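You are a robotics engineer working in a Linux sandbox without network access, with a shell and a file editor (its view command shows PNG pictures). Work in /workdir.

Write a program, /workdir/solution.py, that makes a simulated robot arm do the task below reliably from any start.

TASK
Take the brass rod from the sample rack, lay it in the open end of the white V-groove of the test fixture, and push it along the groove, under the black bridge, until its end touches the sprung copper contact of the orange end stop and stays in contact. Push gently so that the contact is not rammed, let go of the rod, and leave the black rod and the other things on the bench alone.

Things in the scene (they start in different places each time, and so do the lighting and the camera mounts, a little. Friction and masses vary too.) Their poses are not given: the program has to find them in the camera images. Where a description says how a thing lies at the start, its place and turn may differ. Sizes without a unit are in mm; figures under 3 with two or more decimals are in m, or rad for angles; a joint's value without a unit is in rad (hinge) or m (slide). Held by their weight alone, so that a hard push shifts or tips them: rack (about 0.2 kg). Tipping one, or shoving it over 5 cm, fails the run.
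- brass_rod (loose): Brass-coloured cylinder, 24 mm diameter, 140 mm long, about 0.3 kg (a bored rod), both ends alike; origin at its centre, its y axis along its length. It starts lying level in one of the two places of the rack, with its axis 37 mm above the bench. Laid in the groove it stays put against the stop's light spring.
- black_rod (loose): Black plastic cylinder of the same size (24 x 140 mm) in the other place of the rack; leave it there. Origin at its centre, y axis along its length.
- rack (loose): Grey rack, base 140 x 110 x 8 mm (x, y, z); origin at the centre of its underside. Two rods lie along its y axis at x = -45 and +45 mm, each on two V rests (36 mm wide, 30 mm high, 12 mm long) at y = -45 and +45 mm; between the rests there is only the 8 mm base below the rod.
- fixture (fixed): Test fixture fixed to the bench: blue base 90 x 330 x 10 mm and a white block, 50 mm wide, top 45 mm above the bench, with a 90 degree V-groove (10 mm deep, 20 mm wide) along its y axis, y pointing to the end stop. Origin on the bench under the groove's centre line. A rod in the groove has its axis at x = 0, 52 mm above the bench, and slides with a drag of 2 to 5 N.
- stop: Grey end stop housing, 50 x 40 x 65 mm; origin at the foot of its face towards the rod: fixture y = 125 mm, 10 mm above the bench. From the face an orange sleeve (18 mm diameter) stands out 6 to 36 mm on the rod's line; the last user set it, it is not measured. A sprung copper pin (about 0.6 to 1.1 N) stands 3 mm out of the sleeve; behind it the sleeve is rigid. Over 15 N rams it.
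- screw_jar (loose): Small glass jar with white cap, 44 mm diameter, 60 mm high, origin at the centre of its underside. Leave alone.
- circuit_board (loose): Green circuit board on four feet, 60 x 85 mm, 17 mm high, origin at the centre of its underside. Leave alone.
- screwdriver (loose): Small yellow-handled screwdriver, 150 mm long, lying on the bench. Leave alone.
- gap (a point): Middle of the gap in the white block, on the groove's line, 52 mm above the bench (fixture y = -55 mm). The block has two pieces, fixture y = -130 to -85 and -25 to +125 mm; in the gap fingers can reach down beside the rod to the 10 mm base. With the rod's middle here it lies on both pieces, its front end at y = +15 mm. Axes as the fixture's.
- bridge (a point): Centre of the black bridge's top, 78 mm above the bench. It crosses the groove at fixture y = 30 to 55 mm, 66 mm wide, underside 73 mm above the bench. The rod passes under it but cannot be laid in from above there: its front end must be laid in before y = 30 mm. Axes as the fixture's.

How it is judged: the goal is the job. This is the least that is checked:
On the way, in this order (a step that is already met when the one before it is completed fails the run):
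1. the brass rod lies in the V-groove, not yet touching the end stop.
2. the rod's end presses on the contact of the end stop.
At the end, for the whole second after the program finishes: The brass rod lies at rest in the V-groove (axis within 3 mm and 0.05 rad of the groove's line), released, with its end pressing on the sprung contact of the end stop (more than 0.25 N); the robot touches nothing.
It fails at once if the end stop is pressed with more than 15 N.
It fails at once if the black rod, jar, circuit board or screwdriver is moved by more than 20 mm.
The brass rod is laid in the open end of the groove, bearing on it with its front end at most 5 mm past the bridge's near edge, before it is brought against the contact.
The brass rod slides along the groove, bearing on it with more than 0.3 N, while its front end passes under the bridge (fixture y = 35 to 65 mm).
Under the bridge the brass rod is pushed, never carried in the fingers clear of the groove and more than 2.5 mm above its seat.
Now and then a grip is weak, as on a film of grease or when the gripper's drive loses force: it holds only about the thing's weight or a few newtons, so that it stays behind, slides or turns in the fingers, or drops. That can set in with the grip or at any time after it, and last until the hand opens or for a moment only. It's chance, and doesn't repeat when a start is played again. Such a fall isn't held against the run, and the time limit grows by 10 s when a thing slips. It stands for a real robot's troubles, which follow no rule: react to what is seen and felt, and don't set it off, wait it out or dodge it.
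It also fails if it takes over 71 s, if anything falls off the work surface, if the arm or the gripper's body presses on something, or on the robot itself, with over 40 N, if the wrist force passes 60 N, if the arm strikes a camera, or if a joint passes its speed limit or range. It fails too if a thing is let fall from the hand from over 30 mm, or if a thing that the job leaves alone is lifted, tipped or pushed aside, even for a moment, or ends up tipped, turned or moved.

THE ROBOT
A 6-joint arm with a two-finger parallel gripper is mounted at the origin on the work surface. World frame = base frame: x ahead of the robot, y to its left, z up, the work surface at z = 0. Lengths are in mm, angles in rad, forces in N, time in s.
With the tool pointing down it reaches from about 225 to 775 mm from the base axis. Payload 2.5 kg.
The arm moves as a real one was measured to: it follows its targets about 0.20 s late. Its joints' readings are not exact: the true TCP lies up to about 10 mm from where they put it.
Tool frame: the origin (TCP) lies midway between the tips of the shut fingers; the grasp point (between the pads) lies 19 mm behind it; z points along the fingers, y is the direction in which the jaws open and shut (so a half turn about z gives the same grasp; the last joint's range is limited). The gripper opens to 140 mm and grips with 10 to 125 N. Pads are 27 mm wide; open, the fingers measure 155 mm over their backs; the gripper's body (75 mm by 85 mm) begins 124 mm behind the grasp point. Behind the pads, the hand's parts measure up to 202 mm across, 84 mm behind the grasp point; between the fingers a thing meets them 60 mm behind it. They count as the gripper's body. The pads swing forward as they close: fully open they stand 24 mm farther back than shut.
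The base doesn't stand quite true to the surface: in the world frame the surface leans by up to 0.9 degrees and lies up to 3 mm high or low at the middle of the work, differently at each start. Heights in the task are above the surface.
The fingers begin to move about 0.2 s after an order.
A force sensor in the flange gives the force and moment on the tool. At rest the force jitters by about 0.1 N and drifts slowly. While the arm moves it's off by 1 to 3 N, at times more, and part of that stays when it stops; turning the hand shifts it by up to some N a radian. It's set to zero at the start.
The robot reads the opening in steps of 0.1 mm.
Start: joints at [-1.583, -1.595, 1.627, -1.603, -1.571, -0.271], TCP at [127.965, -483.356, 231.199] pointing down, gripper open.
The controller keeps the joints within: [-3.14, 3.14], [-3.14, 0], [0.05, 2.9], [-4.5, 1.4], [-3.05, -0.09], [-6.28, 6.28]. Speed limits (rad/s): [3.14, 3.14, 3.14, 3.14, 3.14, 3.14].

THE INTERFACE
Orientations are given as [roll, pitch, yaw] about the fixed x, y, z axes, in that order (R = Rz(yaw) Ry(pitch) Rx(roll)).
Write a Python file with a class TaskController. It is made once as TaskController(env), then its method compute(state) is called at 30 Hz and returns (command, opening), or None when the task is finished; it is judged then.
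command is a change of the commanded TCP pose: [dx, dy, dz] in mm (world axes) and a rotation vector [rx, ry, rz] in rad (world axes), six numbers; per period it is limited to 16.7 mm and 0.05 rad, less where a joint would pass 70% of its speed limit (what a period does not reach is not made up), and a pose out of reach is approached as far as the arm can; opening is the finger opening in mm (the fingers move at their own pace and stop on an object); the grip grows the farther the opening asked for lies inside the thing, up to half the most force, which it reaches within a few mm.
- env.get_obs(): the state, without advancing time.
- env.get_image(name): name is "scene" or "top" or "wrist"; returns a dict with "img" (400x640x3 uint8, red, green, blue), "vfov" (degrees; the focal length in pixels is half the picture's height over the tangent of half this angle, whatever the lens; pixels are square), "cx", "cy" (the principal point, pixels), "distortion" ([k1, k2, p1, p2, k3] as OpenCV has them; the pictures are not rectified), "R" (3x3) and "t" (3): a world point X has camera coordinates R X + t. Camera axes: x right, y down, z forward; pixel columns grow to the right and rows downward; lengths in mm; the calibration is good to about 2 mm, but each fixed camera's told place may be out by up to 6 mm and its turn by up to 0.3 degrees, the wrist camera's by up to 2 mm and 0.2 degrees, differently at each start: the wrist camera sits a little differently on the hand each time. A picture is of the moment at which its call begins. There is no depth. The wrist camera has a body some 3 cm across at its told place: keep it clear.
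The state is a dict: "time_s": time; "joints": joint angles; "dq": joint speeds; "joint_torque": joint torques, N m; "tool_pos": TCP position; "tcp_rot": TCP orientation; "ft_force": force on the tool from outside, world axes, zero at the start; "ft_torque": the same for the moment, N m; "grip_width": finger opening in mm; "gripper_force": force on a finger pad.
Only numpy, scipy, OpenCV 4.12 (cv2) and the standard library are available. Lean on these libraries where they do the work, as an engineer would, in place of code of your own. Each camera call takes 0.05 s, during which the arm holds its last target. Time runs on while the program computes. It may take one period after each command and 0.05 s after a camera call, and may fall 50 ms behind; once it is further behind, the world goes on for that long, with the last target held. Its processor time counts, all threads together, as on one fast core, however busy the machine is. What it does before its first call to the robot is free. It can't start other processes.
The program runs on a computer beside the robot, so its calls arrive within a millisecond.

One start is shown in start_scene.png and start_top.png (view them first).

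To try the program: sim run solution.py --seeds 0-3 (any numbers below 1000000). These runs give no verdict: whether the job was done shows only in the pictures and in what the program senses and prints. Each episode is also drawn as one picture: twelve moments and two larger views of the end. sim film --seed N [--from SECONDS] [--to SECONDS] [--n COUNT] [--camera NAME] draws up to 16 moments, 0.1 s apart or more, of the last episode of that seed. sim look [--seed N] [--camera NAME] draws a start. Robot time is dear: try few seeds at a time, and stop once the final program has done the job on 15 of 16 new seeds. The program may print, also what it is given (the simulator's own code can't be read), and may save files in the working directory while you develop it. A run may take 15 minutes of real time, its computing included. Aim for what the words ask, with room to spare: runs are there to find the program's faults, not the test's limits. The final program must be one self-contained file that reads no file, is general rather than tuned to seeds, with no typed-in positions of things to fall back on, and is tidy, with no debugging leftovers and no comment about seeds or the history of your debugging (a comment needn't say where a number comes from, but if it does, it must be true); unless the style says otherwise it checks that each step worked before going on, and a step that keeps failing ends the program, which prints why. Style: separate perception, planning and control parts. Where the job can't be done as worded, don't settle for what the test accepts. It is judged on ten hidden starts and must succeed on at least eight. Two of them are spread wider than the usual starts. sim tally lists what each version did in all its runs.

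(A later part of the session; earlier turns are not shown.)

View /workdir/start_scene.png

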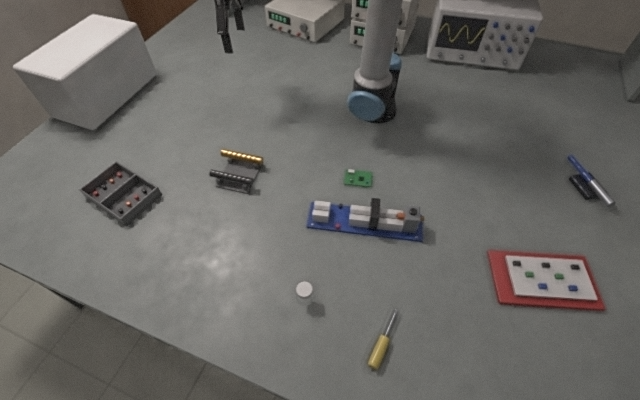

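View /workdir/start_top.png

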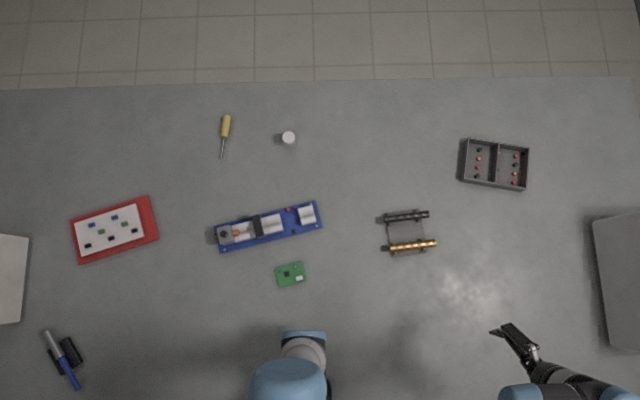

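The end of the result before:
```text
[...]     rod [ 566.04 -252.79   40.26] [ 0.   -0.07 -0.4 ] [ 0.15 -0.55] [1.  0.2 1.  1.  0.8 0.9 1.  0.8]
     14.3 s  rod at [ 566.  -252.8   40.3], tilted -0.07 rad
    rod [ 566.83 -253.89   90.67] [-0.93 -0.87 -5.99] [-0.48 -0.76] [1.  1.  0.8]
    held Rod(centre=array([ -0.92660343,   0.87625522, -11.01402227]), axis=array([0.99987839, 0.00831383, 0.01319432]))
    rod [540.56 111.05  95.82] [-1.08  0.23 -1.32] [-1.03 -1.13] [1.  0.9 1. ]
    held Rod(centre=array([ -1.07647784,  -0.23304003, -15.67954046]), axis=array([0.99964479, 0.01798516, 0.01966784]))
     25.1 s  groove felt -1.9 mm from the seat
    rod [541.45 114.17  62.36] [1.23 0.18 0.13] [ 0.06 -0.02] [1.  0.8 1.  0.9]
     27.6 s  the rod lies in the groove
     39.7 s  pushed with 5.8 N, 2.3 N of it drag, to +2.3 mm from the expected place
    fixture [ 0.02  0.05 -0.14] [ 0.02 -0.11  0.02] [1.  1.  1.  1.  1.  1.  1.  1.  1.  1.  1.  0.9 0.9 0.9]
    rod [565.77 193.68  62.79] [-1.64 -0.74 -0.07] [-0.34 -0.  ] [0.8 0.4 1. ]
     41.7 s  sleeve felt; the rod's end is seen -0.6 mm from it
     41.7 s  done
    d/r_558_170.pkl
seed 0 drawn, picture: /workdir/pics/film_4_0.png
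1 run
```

View /workdir/pics/film_4_0.png

```bash
cd /workdir; cat > show.py <<'E'
import pickle,sys,cv2,numpy as np
sh,log,fp,fR,sl=pickle.load(open(sys.argv[1],'rb'))
a=[]
for c,im,st,e in sh:
    if c=='wrist':
        o=im['img'][:,200:480,::-1].copy(); cv2.putText(o,'%.1f'%st['time_s'],(5,15),0,.5,(0,255,0)); a.append(o)
a=a[1:]
while len(a)%7: a.append(a[0]*0)
cv2.imwrite('d/m.png',np.vstack([np.hstack(a[i:i+7]) for i in range(0,len(a),7)]))
for r in sys.argv[2:]:
    t0,t1,k=map(float,r.split(':'))
    for st,p in [l for l in log if t0<=l[0]['time_s']<=t1][::int(k)]:
        print('%.2f'%st['time_s'],((p-fp)@fR).round(2),((st['tool_pos']-fp)@fR).round(2),(st['ft_force']@fR).round(1),round(st['grip_width'],1),round(st['gripper_force'],1))
    print()
E
python3 show.py d/r_558_170.pkl 8:10:2 15.5:18:3 23.3:26.4:2 29.5:35:4 35:40.2:2
```

View /workdir/d/m.png

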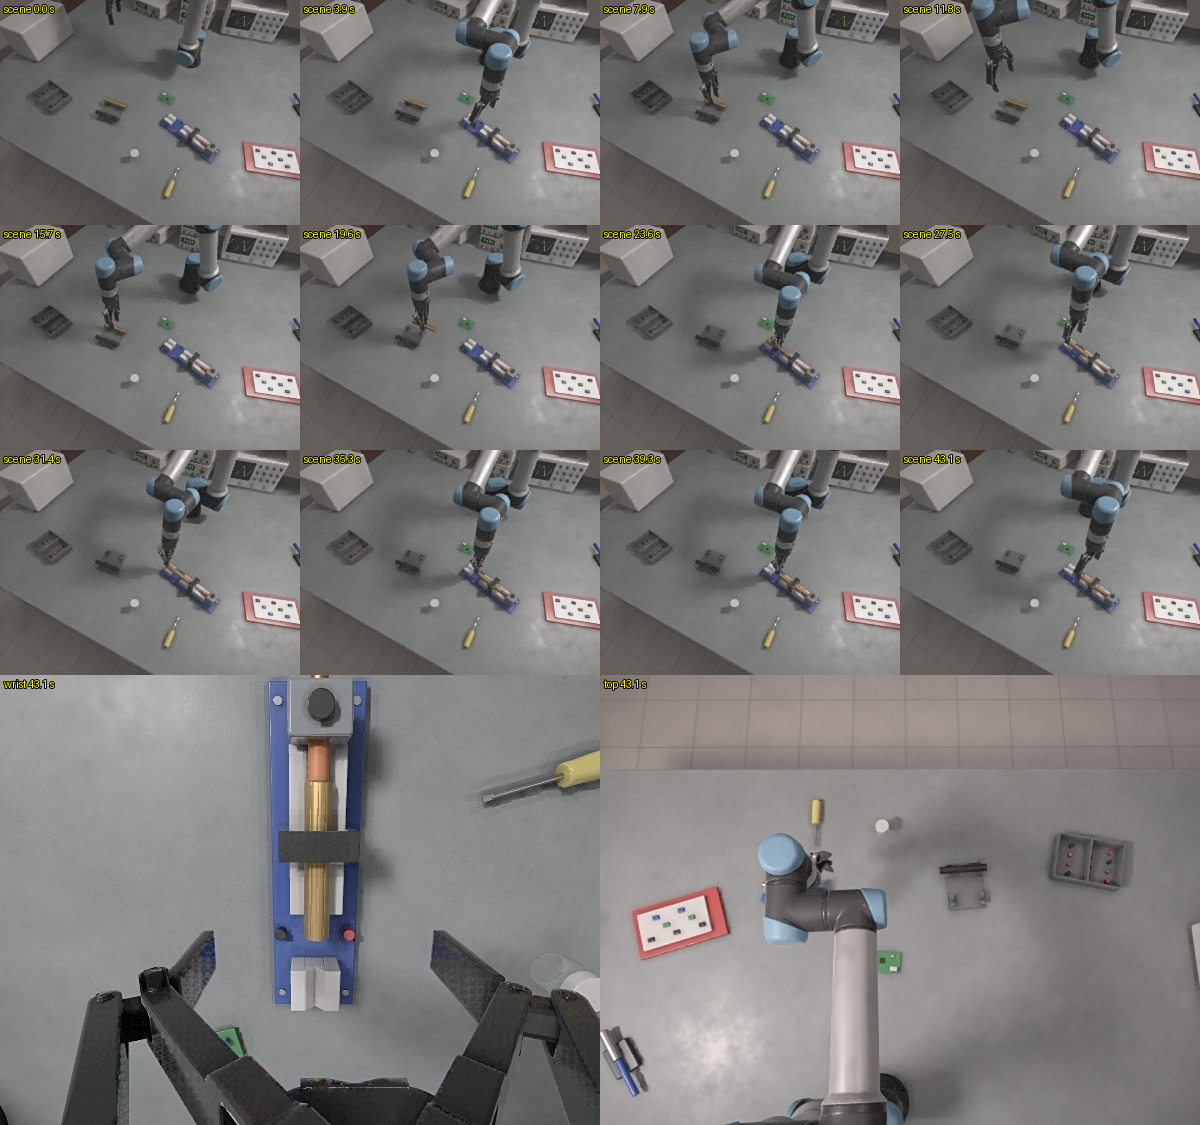

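```text
8.02 [ 127.19 -403.91   33.32] [ 127.42 -403.77   52.14] [ -0.1 -18.8   0.2] 52.0 0.0
8.08 [ 127.16 -403.95   28.55] [ 127.37 -403.82   46.43] [  0.  -17.3   0.5] 52.0 0.0
8.15 [ 127.13 -403.99   24.44] [ 127.32 -403.86   40.88] [ -0.7 -18.9   0.2] 52.0 0.0
8.22 [ 127.1  -404.02   21.12] [ 127.26 -403.9    35.64] [ -0.9 -17.9   0.6] 52.0 0.0
8.28 [ 127.09 -404.04   18.67] [ 127.2  -403.94   30.86] [  0.3 -17.8  -0.1] 52.0 0.0
8.35 [ 127.08 -404.05   17.18] [ 127.14 -403.96   26.67] [ -0.4 -19.4   0.8] 52.0 0.0
8.42 [ 127.07 -404.06   16.67] [ 127.11 -404.     23.23] [ -0.4 -18.3   0.4] 52.0 0.0
8.48 [ 127.07 -404.06   16.67] [ 127.08 -404.02   20.59] [  0.2 -18.4   0.5] 52.0 0.0
8.55 [ 127.07 -404.06   16.67] [ 127.03 -404.02   18.8 ] [ -0.  -18.   -0.2] 52.0 0.0
8.62 [ 127.07 -404.06   16.67] [ 127.02 -404.03   17.78] [  0.1 -18.9  -0.1] 52.0 0.0
8.68 [ 127.07 -404.06   16.67] [ 127.04 -404.04   17.25] [ -0.2 -18.3  -0.1] 52.0 0.0
8.75 [ 127.07 -404.06   16.67] [ 127.06 -404.04   16.97] [  0.  -18.    0.1] 52.0 0.0
8.82 [ 127.07 -404.06   16.67] [ 127.06 -404.05   16.82] [ -0.3 -18.   -0.2] 52.0 0.0
8.88 [ 127.07 -404.06   16.67] [ 127.07 -404.05   16.75] [ -0.1 -18.1   0. ] 52.0 0.0
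8.95 [ 127.07 -404.06   16.67] [ 127.07 -404.05   16.71] [ -0.4 -18.1   0.3] 52.0 0.0
9.02 [ 127.07 -404.06   16.67] [ 127.07 -404.06   16.69] [ -0.  -18.1   0.3] 48.0 0.0
9.08 [ 127.07 -404.06   16.67] [ 127.08 -404.05   16.68] [ -0.3 -18.2   0.2] 43.8 0.0
9.15 [ 127.07 -404.06   16.67] [ 127.08 -404.05   16.68] [ -0.1 -18.3   0.2] 39.5 0.0
9.22 [ 127.07 -404.06   16.67] [ 127.07 -404.06   16.67] [ -0.1 -18.4   0.4] 35.2 0.0
9.28 [ 127.07 -404.06   16.67] [ 127.08 -404.06   16.68] [ -0.1 -18.2   0.3] 31.1 0.0
9.35 [ 127.07 -404.06   16.67] [ 127.08 -404.06   16.67] [  0.1 -18.3   0.2] 26.8 0.0
9.42 [ 127.07 -404.06   16.67] [ 127.03 -404.1    16.72] [ -2.2 -18.1   2.8] 23.0 16.4
9.48 [ 127.07 -404.06   16.67] [ 127.08 -404.1    16.94] [ -2.4 -18.    4.9] 20.9 61.1
9.55 [ 127.07 -404.06   16.67] [ 127.08 -404.11   16.94] [ -2.5 -18.    4.8] 20.9 61.1
9.62 [ 127.07 -404.06   16.67] [ 127.08 -404.11   16.94] [ -2.5 -18.1   4.7] 20.9 61.1
9.68 [ 127.07 -404.06   16.67] [ 127.08 -404.11   16.94] [ -2.4 -18.    4.6] 20.9 61.1
9.75 [ 127.07 -404.06   16.67] [ 127.08 -404.11   16.94] [ -2.7 -18.3   4.7] 20.9 61.1
9.82 [ 127.07 -404.06   16.67] [ 127.08 -404.11   16.94] [ -2.5 -17.9   4.6] 20.9 61.1
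9.88 [ 127.07 -404.06   16.67] [ 127.07 -404.11   16.93] [ -2.  -18.5   3.3] 21.3 54.7
9.95 [ 127.07 -404.06   16.67] [ 127.05 -404.06   16.71] [ -0.  -18.3   0.6] 30.3 0.0

15.52 [ 126.52 -401.53   65.99] [ 126.36 -400.68   79.28] [ -0.7 -18.9   1.2] 52.0 0.0
15.62 [ 126.66 -402.13   57.63] [ 126.47 -401.     73.92] [  1.7 -17.8   1.8] 52.0 0.0
15.72 [ 126.81 -402.76   48.79] [ 126.61 -401.49   67.1 ] [  0.6 -17.7   1.8] 52.0 0.0
15.82 [ 126.95 -403.39   40.05] [ 126.75 -402.05   59.21] [  0.1 -18.2   1.1] 52.0 0.0
15.92 [ 127.09 -403.97   31.97] [ 126.88 -402.65   50.74] [  0.7 -17.4  -0. ] 52.0 0.0
16.02 [ 127.21 -404.46   25.08] [ 127.   -403.26   42.25] [ -0.3 -18.7   0.8] 52.0 0.0
16.12 [ 127.3  -404.84   19.8 ] [ 127.1  -403.81   34.28] [  0.5 -18.    1.1] 52.0 0.0
16.22 [ 127.35 -405.08   16.5 ] [ 127.18 -404.3    27.35] [  0.1 -18.4   0.7] 52.0 0.0
16.32 [ 127.37 -405.16   15.37] [ 127.29 -404.71   21.95] [ -0.1 -18.1   0.8] 52.0 0.0
16.42 [ 127.37 -405.16   15.37] [ 127.26 -404.93   18.26] [ -0.1 -19.    0.5] 52.0 0.0
16.52 [ 127.37 -405.16   15.37] [ 127.3  -405.06   16.48] [  0.  -17.6   0.9] 52.0 0.0
16.62 [ 127.37 -405.16   15.37] [ 127.34 -405.12   15.78] [  0.2 -18.1   0.7] 52.0 0.0
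16.72 [ 127.37 -405.16   15.37] [ 127.36 -405.15   15.52] [ -0.2 -17.5   0.8] 52.0 0.0
16.82 [ 127.37 -405.16   15.37] [ 127.37 -405.15   15.42] [  0.1 -17.7   0.5] 52.0 0.0
16.92 [ 127.37 -405.16   15.37] [ 127.38 -405.16   15.39] [  0.  -17.9   0.7] 48.0 0.0
17.02 [ 127.37 -405.16   15.37] [ 127.37 -405.16   15.37] [  0.1 -17.7   0.5] 41.7 0.0
17.12 [ 127.37 -405.16   15.37] [ 127.37 -405.16   15.37] [  0.1 -17.9   0.7] 35.2 0.0
17.22 [ 127.37 -405.16   15.37] [ 127.38 -405.16   15.37] [  0.2 -17.9   0.5] 28.9 0.0
17.32 [ 127.37 -405.16   15.37] [ 127.43 -405.15   15.43] [ -0.7 -17.6   2.3] 23.0 16.8
17.42 [ 127.37 -405.16   15.37] [ 127.45 -405.15   15.63] [ -1.6 -17.5   4.2] 21.0 61.1
17.52 [ 127.37 -405.16   15.37] [ 127.46 -405.14   15.63] [ -1.7 -17.4   4.6] 21.0 61.1
17.62 [ 127.38 -405.14   17.09] [ 127.45 -405.14   15.63] [ -1.4 -17.5   4.1] 21.0 61.1
17.72 [ 127.42 -405.1    22.06] [ 127.36 -405.11   15.82] [  0.4 -17.8  -2.7] 21.0 60.9
17.82 [ 127.47 -405.03   29.66] [ 126.99 -404.99   17.33] [ -0.2 -18.3  -3.8] 21.0 61.0
17.92 [ 127.53 -404.94   38.99] [ 127.02 -404.96   21.7 ] [  0.1 -17.2  -4.1] 21.0 61.0

23.32 [ -0.07 -60.1   41.17] [ -0.34 -60.16  41.6 ] [ -3.1 -17.   -3.4] 21.0 61.0
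23.38 [ -0.08 -60.1   40.83] [ -0.34 -60.16  41.44] [ -3.  -17.3  -3.5] 21.0 61.0
23.45 [ -0.08 -60.11  40.5 ] [ -0.35 -60.17  41.19] [ -3.4 -17.2  -3.4] 21.0 61.0
23.52 [ -0.08 -60.11  40.17] [ -0.35 -60.17  40.91] [ -3.5 -16.7  -3.4] 21.0 61.0
23.58 [ -0.08 -60.11  39.83] [ -0.35 -60.17  40.59] [ -2.7 -17.   -3.6] 21.0 61.0
23.65 [ -0.09 -60.11  39.5 ] [ -0.36 -60.17  40.27] [ -3.2 -17.9  -3.5] 21.0 61.0
23.72 [ -0.09 -60.12  39.17] [ -0.36 -60.18  39.94] [ -3.5 -17.4  -3.1] 21.0 61.0
23.78 [ -0.09 -60.12  38.83] [ -0.37 -60.18  39.62] [ -2.9 -17.2  -3. ] 21.0 61.0
23.85 [ -0.09 -60.12  38.5 ] [ -0.37 -60.18  39.29] [ -3.  -17.1  -3.5] 21.0 61.0
23.92 [ -0.09 -60.13  38.17] [ -0.37 -60.19  38.95] [ -3.1 -17.6  -3.7] 21.0 61.0
23.98 [ -0.1  -60.13  37.83] [ -0.37 -60.19  38.62] [ -3.2 -17.4  -3.5] 21.0 61.0
24.05 [ -0.1  -60.13  37.5 ] [ -0.38 -60.19  38.29] [ -3.2 -17.   -4.1] 21.0 61.0
24.12 [ -0.1  -60.14  37.17] [ -0.38 -60.2   37.96] [ -3.1 -16.9  -3.6] 21.0 61.0
24.18 [ -0.1  -60.14  36.83] [ -0.38 -60.2   37.63] [ -3.1 -17.3  -3.5] 21.0 61.0
24.25 [ -0.11 -60.14  36.5 ] [ -0.39 -60.2   37.28] [ -2.6 -17.   -3.3] 21.0 61.0
24.32 [ -0.11 -60.14  36.17] [ -0.39 -60.21  36.95] [ -3.1 -17.4  -3.4] 21.0 61.0
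24.38 [ -0.11 -60.15  35.83] [ -0.39 -60.21  36.62] [ -3.  -17.7  -3.4] 21.0 61.0
24.45 [ -0.11 -60.15  35.5 ] [ -0.38 -60.21  36.3 ] [ -3.1 -17.8  -3.2] 21.0 61.0
24.52 [ -0.11 -60.15  35.17] [ -0.39 -60.22  35.96] [ -3.4 -17.6  -3. ] 21.0 61.0
24.58 [ -0.12 -60.16  34.83] [ -0.39 -60.22  35.62] [ -3.1 -17.1  -3. ] 21.0 61.0
24.65 [ -0.12 -60.16  34.5 ] [ -0.4  -60.22  35.29] [ -3.8 -17.1  -3. ] 21.0 61.0
24.72 [ -0.12 -60.16  34.17] [ -0.41 -60.23  34.95] [ -4.  -17.4  -3.4] 21.0 61.0
24.78 [ -0.12 -60.17  33.83] [ -0.4  -60.23  34.62] [ -4.1 -17.1  -3.2] 21.0 61.0
24.85 [ -0.13 -60.17  33.5 ] [ -0.35 -60.23  34.32] [ -3.3 -17.2  -2.7] 21.0 61.0
24.92 [ -0.13 -60.17  33.17] [ -0.31 -60.22  34.04] [ -3.7 -16.9  -1.5] 21.0 61.1
24.98 [ -0.13 -60.18  32.83] [ -0.29 -60.2   33.78] [ -3.9 -16.9  -0.3] 21.0 61.2
25.05 [ -0.13 -60.18  32.5 ] [ -0.27 -60.17  33.51] [ -3.9 -16.7   0.4] 21.0 61.3
25.12 [ -0.24 -60.15  33.25] [ -0.24 -60.15  33.25] [ -4.4 -16.7   1.5] 21.0 61.5
25.18 [ -0.24 -60.15  33.25] [ -0.21 -60.12  33.  ] [ -4.6 -16.3   2.2] 21.0 61.5
25.25 [ -0.24 -60.15  33.25] [ -0.23 -60.11  33.01] [ -4.1 -16.7   2.1] 21.0 61.6
25.32 [ -0.24 -60.15  33.25] [ -0.23 -60.13  33.11] [ -4.1 -16.5   1.6] 21.0 61.5
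25.38 [ -0.24 -60.15  33.25] [ -0.24 -60.13  33.19] [ -3.9 -16.5   0.9] 21.0 61.5
25.45 [ -0.24 -60.15  33.25] [ -0.25 -60.14  33.22] [ -3.7 -16.6   1. ] 21.0 61.5
25.52 [ -0.24 -60.15  33.25] [ -0.25 -60.14  33.25] [ -3.7 -16.4   0.7] 21.0 61.5
25.58 [ -0.24 -60.15  33.25] [ -0.26 -60.14  33.25] [ -3.5 -16.6   0.2] 21.3 54.0
25.65 [ -0.24 -60.15  33.25] [ -0.33 -60.17  33.16] [ -3.1 -17.2   0.2] 24.3 0.0
25.72 [ -0.24 -60.15  33.25] [ -0.24 -60.14  33.23] [ -3.7 -17.    0.3] 27.7 0.0
25.78 [ -0.24 -60.15  33.25] [ -0.24 -60.14  33.23] [ -3.1 -16.9   0.6] 31.2 0.0
25.85 [ -0.24 -60.15  33.25] [ -0.23 -60.15  33.24] [ -3.3 -17.3   0.5] 34.7 0.0
25.92 [ -0.24 -60.15  33.25] [ -0.23 -60.15  33.24] [ -3.3 -17.1   0.4] 38.1 0.0
25.98 [ -0.24 -60.15  33.25] [ -0.23 -60.15  33.24] [ -3.3 -17.1   0.7] 39.9 0.0
26.05 [ -0.24 -60.15  33.25] [ -0.23 -60.15  33.24] [ -3.3 -17.1   0.6] 39.9 0.0
26.12 [ -0.23 -60.13  34.77] [ -0.23 -60.15  33.24] [ -3.4 -17.3   0.6] 39.9 0.0
26.18 [ -0.2  -60.09  39.2 ] [ -0.26 -60.15  33.3 ] [ -3.3 -17.2   0.3] 39.9 0.0
26.25 [ -0.15 -60.03  46.09] [ -0.32 -60.16  33.94] [ -3.2 -17.4   0. ] 39.9 0.0
26.32 [ -0.09 -59.95  54.77] [ -0.36 -60.17  36.03] [ -3.3 -17.8  -1. ] 39.9 0.0
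26.38 [-2.000e-02 -5.986e+01  6.440e+01] [ -0.33 -60.13  40.04] [ -3.1 -18.9  -1.1] 39.9 0.0

29.50 [   0.   -152.25   52.  ] [-2.0000e-02 -1.5225e+02  5.2260e+01] [ -3.3 -16.8   0.5] 0.0 0.0
29.63 [  -0.   -152.22   52.  ] [-1.0000e-02 -1.5225e+02  5.2060e+01] [ -3.4 -17.3  -0. ] 0.0 0.0
29.77 [   0.   -151.48   52.  ] [  -0.   -152.22   52.01] [ -3.2 -17.1   0. ] 0.0 0.0
29.90 [  -0.   -149.87   52.  ] [   0.   -151.85   52.01] [ -3.4 -16.9  -0.2] 0.0 0.0
30.03 [   0.   -147.63   52.  ] [   0.   -150.78   52.  ] [ -3.1 -17.7   0.3] 0.0 0.0
30.17 [  -0.   -145.11   52.  ] [ 1.0000e-02 -1.4899e+02  5.2000e+01] [ -2.6 -17.5   0.4] 0.0 0.0
30.30 [   0.   -142.68   52.  ] [ 1.0000e-02 -1.4674e+02  5.2010e+01] [ -2.6 -17.5  -0. ] 0.0 0.0
30.43 [  -0.   -140.72   52.  ] [   0.   -144.33   51.99] [ -2.6 -18.4  -0.1] 0.0 0.0
30.57 [  -0.   -139.53   52.  ] [   0.   -142.15   52.  ] [ -3.1 -18.2   0.2] 0.0 0.0
30.70 [  -0.   -139.22   52.  ] [ 1.0000e-02 -1.4068e+02  5.2000e+01] [ -3.5 -18.7   0.5] 0.0 0.7
30.83 [   0.   -138.63   52.  ] [ 3.0000e-02 -1.3981e+02  5.2010e+01] [ -2.9 -18.7   0.7] 0.0 0.7
30.97 [  -0.   -137.27   52.  ] [ 2.0000e-02 -1.3923e+02  5.2000e+01] [ -3.4 -19.2   0.5] 0.0 0.7
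31.10 [  -0.   -135.16   52.  ] [ 3.0000e-02 -1.3825e+02  5.2000e+01] [ -3.4 -19.3   1. ] 0.0 0.7
31.23 [   0.   -132.36   52.  ] [ 3.0000e-02 -1.3663e+02  5.2010e+01] [ -2.6 -18.4   0. ] 0.0 0.7
31.37 [  -0.   -128.92   52.  ] [ 4.000e-02 -1.343e+02  5.201e+01] [ -3.4 -19.4   0.3] 0.0 0.7
31.50 [  -0.   -124.93   52.  ] [ 6.0000e-02 -1.3131e+02  5.2020e+01] [ -3.6 -19.1   0.6] 0.0 0.7
31.63 [   0.   -120.47   52.  ] [ 7.0000e-02 -1.2772e+02  5.2020e+01] [ -3.3 -18.7   0.8] 0.0 0.7
31.77 [  -0.   -115.64   52.  ] [ 9.000e-02 -1.236e+02  5.203e+01] [ -3.1 -18.2   0.3] 0.0 0.7
31.90 [  -0.   -110.55   52.  ] [ 1.0000e-01 -1.1905e+02  5.2040e+01] [ -2.8 -19.3  -0.1] 0.0 0.7
32.03 [   0.   -105.32   52.  ] [   0.13 -114.16   52.05] [ -2.9 -18.7   1. ] 0.0 0.7
32.17 [   0.   -100.05   52.  ] [   0.14 -109.06   52.06] [ -3.3 -19.1   1.5] 0.0 0.7
32.30 [  0.   -94.88  52.  ] [   0.15 -103.84   52.06] [ -1.9 -19.    0.1] 0.0 0.7
32.43 [  0.  -89.9  52. ] [  0.14 -98.63  52.05] [ -2.7 -19.8   0.1] 0.0 0.7
32.57 [  0.   -85.25  52.  ] [  0.1  -93.54  52.02] [ -2.7 -19.2   0.5] 0.0 0.7
32.70 [  0.   -81.01  52.  ] [  0.13 -88.7   52.04] [ -2.3 -18.6   0.9] 0.0 0.7
32.83 [ -0.   -77.28  52.  ] [  0.15 -84.2   52.06] [ -3.  -19.4   0.8] 0.0 0.8
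32.97 [  0.   -74.15  52.  ] [  0.17 -80.16  52.07] [ -2.5 -19.6   0.7] 0.0 0.8
33.10 [  0.   -71.69  52.  ] [  0.17 -76.65  52.09] [ -2.8 -18.6   1.6] 0.0 0.8
33.23 [  0.   -69.95  52.  ] [  0.18 -73.75  52.09] [ -2.  -19.2   1.2] -0.0 0.8
33.37 [  0.   -68.97  52.  ] [  0.19 -71.53  52.11] [ -2.2 -19.5   1.4] -0.0 0.8
33.50 [  0.   -68.68  52.  ] [  0.19 -70.04  52.11] [ -2.6 -18.8   1.3] -0.0 0.9
33.63 [  0.   -68.42  52.  ] [  0.18 -69.27  52.11] [ -2.5 -19.1   0.8] -0.0 0.9
33.77 [  0.   -68.15  52.  ] [  0.18 -68.87  52.11] [ -2.3 -19.2   0.8] -0.0 0.9
33.90 [  0.   -67.88  52.  ] [  0.19 -68.57  52.11] [ -2.3 -19.5   1.3] -0.0 0.9
34.03 [  0.   -67.62  52.  ] [  0.19 -68.29  52.11] [ -2.9 -19.6   1.3] -0.0 0.9
34.17 [  0.   -67.35  52.  ] [  0.19 -68.02  52.11] [ -2.7 -19.7   1. ] -0.0 0.9
34.30 [  0.   -67.08  52.  ] [  0.19 -67.76  52.11] [ -2.5 -19.5   1.1] -0.0 0.9
34.43 [  0.   -66.82  52.  ] [  0.19 -67.49  52.12] [ -2.5 -19.4   1.3] -0.0 0.9
34.57 [  0.   -66.55  52.  ] [  0.19 -67.22  52.12] [ -2.6 -19.7   1.6] -0.0 0.9
34.70 [  0.   -66.28  52.  ] [  0.19 -66.96  52.12] [ -2.5 -19.3   1.7] -0.0 0.9
34.83 [  0.   -66.02  52.  ] [  0.2  -66.69  52.12] [ -2.3 -19.3   1.9] -0.0 0.9
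34.97 [  0.   -65.75  52.  ] [  0.2  -66.42  52.12] [ -2.2 -19.5   1.3] -0.0 0.9

35.00 [  0.   -65.68  52.  ] [  0.2  -66.36  52.12] [ -2.4 -19.4   1.1] -0.0 0.9
35.07 [  0.   -65.55  52.  ] [  0.19 -66.23  52.11] [ -2.4 -19.4   1.3] -0.0 0.9
35.13 [  0.   -65.42  52.  ] [  0.19 -66.09  52.11] [ -2.  -19.2   1.1] -0.0 0.9
35.20 [  0.   -65.28  52.  ] [  0.2  -65.95  52.12] [ -2.7 -19.3   1.3] -0.0 0.9
35.27 [  0.   -65.15  52.  ] [  0.19 -65.82  52.11] [ -2.4 -19.6   1.4] -0.0 0.9
35.33 [  0.   -65.02  52.  ] [  0.2  -65.69  52.12] [ -2.7 -19.5   1.3] -0.0 0.9
35.40 [  0.   -64.88  52.  ] [  0.19 -65.55  52.11] [ -2.4 -19.6   1.1] -0.0 0.9
35.47 [  0.   -64.75  52.  ] [  0.19 -65.42  52.11] [ -2.8 -20.1   1.3] -0.0 0.9
35.53 [  0.   -64.62  52.  ] [  0.19 -65.29  52.11] [ -2.4 -20.    1.3] -0.0 0.9
35.60 [  0.   -64.48  52.  ] [  0.2  -65.16  52.12] [ -2.7 -19.8   1.4] -0.0 0.9
35.67 [  0.   -64.35  52.  ] [  0.19 -65.02  52.11] [ -2.5 -19.7   1.5] -0.0 0.9
35.73 [  0.   -64.22  52.  ] [  0.19 -64.89  52.12] [ -2.5 -19.7   1.6] -0.0 0.9
35.80 [  0.   -64.08  52.  ] [  0.2  -64.76  52.13] [ -2.6 -19.7   1.2] -0.0 0.9
35.87 [  0.   -63.95  52.  ] [  0.2  -64.63  52.12] [ -2.8 -19.6   1.4] -0.0 0.9
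35.93 [  0.   -63.82  52.  ] [  0.2  -64.49  52.12] [ -3.1 -19.9   1.5] -0.0 0.9
36.00 [  0.   -63.68  52.  ] [  0.2  -64.36  52.12] [ -2.7 -19.8   2. ] -0.0 0.9
36.07 [  0.   -63.55  52.  ] [  0.2  -64.23  52.12] [ -2.4 -19.4   1.7] -0.0 0.9
36.13 [  0.   -63.42  52.  ] [  0.2  -64.1   52.13] [ -2.7 -19.9   1.8] -0.0 0.9
36.20 [  0.   -63.28  52.  ] [  0.2  -63.96  52.12] [ -2.5 -19.9   1.9] -0.0 0.9
36.27 [  0.   -63.15  52.  ] [  0.2  -63.83  52.12] [ -2.7 -19.6   1.7] -0.0 0.9
36.33 [  0.   -63.02  52.  ] [  0.2  -63.69  52.13] [ -2.5 -19.5   1.6] -0.0 0.9
36.40 [  0.   -62.88  52.  ] [  0.2  -63.56  52.12] [ -2.5 -19.4   1.3] -0.0 0.9
36.47 [  0.   -62.75  52.  ] [  0.2  -63.42  52.12] [ -2.6 -19.5   1.5] -0.0 0.9
36.53 [  0.   -62.62  52.  ] [  0.19 -63.29  52.12] [ -2.1 -19.4   1.3] -0.0 0.9
36.60 [  0.   -62.48  52.  ] [  0.2  -63.16  52.12] [ -2.6 -19.2   1.5] -0.0 0.9
36.67 [  0.   -62.35  52.  ] [  0.2  -63.03  52.12] [ -2.9 -19.5   1.3] -0.0 0.9
36.73 [  0.   -62.22  52.  ] [  0.2  -62.89  52.12] [ -3.  -19.2   1.4] -0.0 0.9
36.80 [  0.   -62.08  52.  ] [  0.2  -62.76  52.13] [ -2.8 -19.4   1.7] -0.0 0.9
36.87 [  0.   -61.95  52.  ] [  0.2  -62.63  52.12] [ -2.9 -19.7   1.6] -0.0 0.9
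36.93 [  0.   -61.82  52.  ] [  0.2  -62.49  52.13] [ -2.7 -18.8   1.2] -0.0 0.9
37.00 [  0.   -61.68  52.  ] [  0.2  -62.36  52.13] [ -2.4 -19.2   1.8] -0.0 0.9
37.07 [  0.   -61.55  52.  ] [  0.2  -62.22  52.12] [ -2.4 -19.4   1.5] -0.0 0.9
37.13 [  0.   -61.42  52.  ] [  0.2  -62.09  52.13] [ -2.5 -19.6   1.4] -0.0 0.9
37.20 [  0.   -61.28  52.  ] [  0.2  -61.96  52.13] [ -2.3 -20.    1.6] -0.0 0.9
37.27 [  0.   -61.15  52.  ] [  0.21 -61.83  52.13] [ -2.3 -19.7   1.8] -0.0 0.9
37.33 [  0.   -61.02  52.  ] [  0.21 -61.69  52.13] [ -2.5 -19.7   1.7] -0.0 0.9
37.40 [  0.   -60.88  52.  ] [  0.2  -61.56  52.13] [ -2.2 -19.6   1.7] -0.0 0.9
37.47 [  0.   -60.75  52.  ] [  0.21 -61.43  52.13] [ -2.4 -19.4   1.6] -0.0 0.9
37.53 [  0.   -60.62  52.  ] [  0.21 -61.3   52.13] [ -2.3 -19.8   1.7] -0.0 0.9
37.60 [  0.   -60.48  52.  ] [  0.2  -61.16  52.12] [ -2.5 -19.8   1.3] -0.0 0.9
37.67 [  0.   -60.35  52.  ] [  0.2  -61.02  52.13] [ -2.3 -19.9   1.7] -0.0 0.9
37.73 [  0.   -60.22  52.  ] [  0.2  -60.89  52.13] [ -2.6 -19.9   1.8] -0.0 0.9
37.80 [  0.   -60.08  52.  ] [  0.2  -60.76  52.13] [ -2.6 -19.8   1.6] -0.0 0.9
37.87 [  0.   -59.95  52.  ] [  0.2  -60.64  52.13] [ -2.8 -20.3   1.8] -0.0 1.1
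37.93 [  0.   -59.82  52.  ] [  0.21 -60.57  52.13] [ -2.7 -20.7   2. ] -0.0 1.3
38.00 [  0.   -59.68  52.  ] [  0.22 -60.45  52.13] [ -2.4 -20.3   1.9] -0.0 1.3
38.07 [  0.   -59.55  52.  ] [  0.22 -60.32  52.13] [ -2.9 -20.3   1.8] -0.0 1.3
38.13 [  0.   -59.42  52.  ] [  0.22 -60.19  52.13] [ -2.9 -20.7   1.8] -0.0 1.3
38.20 [  0.   -59.28  52.  ] [  0.23 -60.06  52.14] [ -2.3 -20.8   2.3] -0.0 1.3
38.27 [  0.   -59.15  52.  ] [  0.22 -59.93  52.13] [ -2.2 -20.7   1.7] -0.0 1.3
38.33 [  0.   -59.02  52.  ] [  0.22 -59.8   52.14] [ -1.9 -20.5   1.6] -0.0 1.3
38.40 [  0.   -58.88  52.  ] [  0.22 -59.67  52.13] [ -2.3 -20.9   2.1] -0.0 1.3
38.47 [  0.   -58.75  52.  ] [  0.22 -59.54  52.13] [ -2.2 -20.6   2. ] -0.0 1.4
38.53 [  0.   -58.62  52.  ] [  0.22 -59.41  52.13] [ -2.3 -20.4   2.1] -0.0 1.4
38.60 [  0.   -58.48  52.  ] [  0.22 -59.28  52.13] [ -2.6 -20.5   1.7] -0.0 1.4
38.67 [  0.   -58.35  52.  ] [  0.22 -59.15  52.13] [ -2.6 -20.6   1.6] -0.0 1.4
38.73 [  0.   -58.22  52.  ] [  0.22 -59.02  52.14] [ -2.5 -20.3   1.8] -0.0 1.4
38.80 [  0.   -58.08  52.  ] [  0.23 -58.89  52.14] [ -2.2 -20.5   1.8] -0.0 1.4
38.87 [  0.   -57.95  52.  ] [  0.22 -58.75  52.13] [ -2.5 -20.5   1.9] -0.0 1.4
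38.93 [  0.   -57.82  52.  ] [  0.23 -58.63  52.13] [ -2.4 -20.4   1.5] -0.0 1.4
39.00 [  0.   -57.68  52.  ] [  0.23 -58.49  52.14] [ -2.6 -20.6   1.8] -0.0 1.5
39.07 [  0.   -57.55  52.  ] [  0.23 -58.37  52.14] [ -2.5 -20.3   2. ] -0.0 1.5
39.13 [  0.   -57.42  52.  ] [  0.23 -58.23  52.14] [ -2.7 -20.    1.8] -0.0 1.5
39.20 [  0.   -57.28  52.  ] [  0.23 -58.1   52.14] [ -3.  -20.2   1.6] -0.0 1.5
39.27 [  0.   -57.15  52.  ] [  0.23 -57.97  52.14] [ -2.9 -20.2   1.6] -0.0 1.5
39.33 [  0.   -57.02  52.  ] [  0.23 -57.85  52.14] [ -2.9 -20.2   2.1] -0.0 1.5
39.40 [  0.   -56.88  52.  ] [  0.23 -57.72  52.13] [ -2.7 -20.6   2.1] -0.0 1.5
39.47 [  0.   -56.75  52.  ] [  0.23 -57.59  52.14] [ -2.8 -20.4   2. ] -0.0 1.6
39.53 [  0.   -56.62  52.  ] [  0.24 -57.54  52.14] [ -2.9 -21.6   2.3] -0.0 2.1
39.60 [  0.   -56.48  52.  ] [  0.25 -57.51  52.14] [ -3.1 -22.1   2.7] -0.0 2.5
39.67 [  0.25 -57.58  52.14] [  0.25 -57.48  52.14] [ -3.2 -23.3   3.1] -0.0 2.9
39.73 [  0.25 -58.26  52.14] [  0.3  -57.57  52.16] [ -3.3 -22.5   2.8] -0.0 2.6
39.80 [  0.25 -59.49  52.14] [  0.3  -57.66  52.16] [ -3.5 -20.4   1.4] -0.0 1.6
39.87 [  0.25 -61.07  52.14] [  0.28 -57.81  52.17] [ -3.2 -17.3   0.3] -0.0 0.0
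39.93 [  0.25 -62.73  52.14] [  0.23 -58.4   52.13] [ -3.  -16.9   0.6] -0.0 0.0
40.00 [  0.25 -64.17  52.14] [  0.23 -59.48  52.13] [ -3.1 -16.5  -0.2] -0.0 0.0
40.07 [  0.25 -65.15  52.14] [  0.23 -60.81  52.13] [ -3.7 -17.1  -0.7] -0.0 0.0
40.13 [  0.25 -65.49  52.14] [  0.25 -62.2   52.13] [ -3.6 -16.9  -0.3] -0.0 0.0
40.20 [  0.25 -65.49  52.14] [  0.24 -63.43  52.13] [ -3.  -16.7   0.3] -0.0 0.0
```

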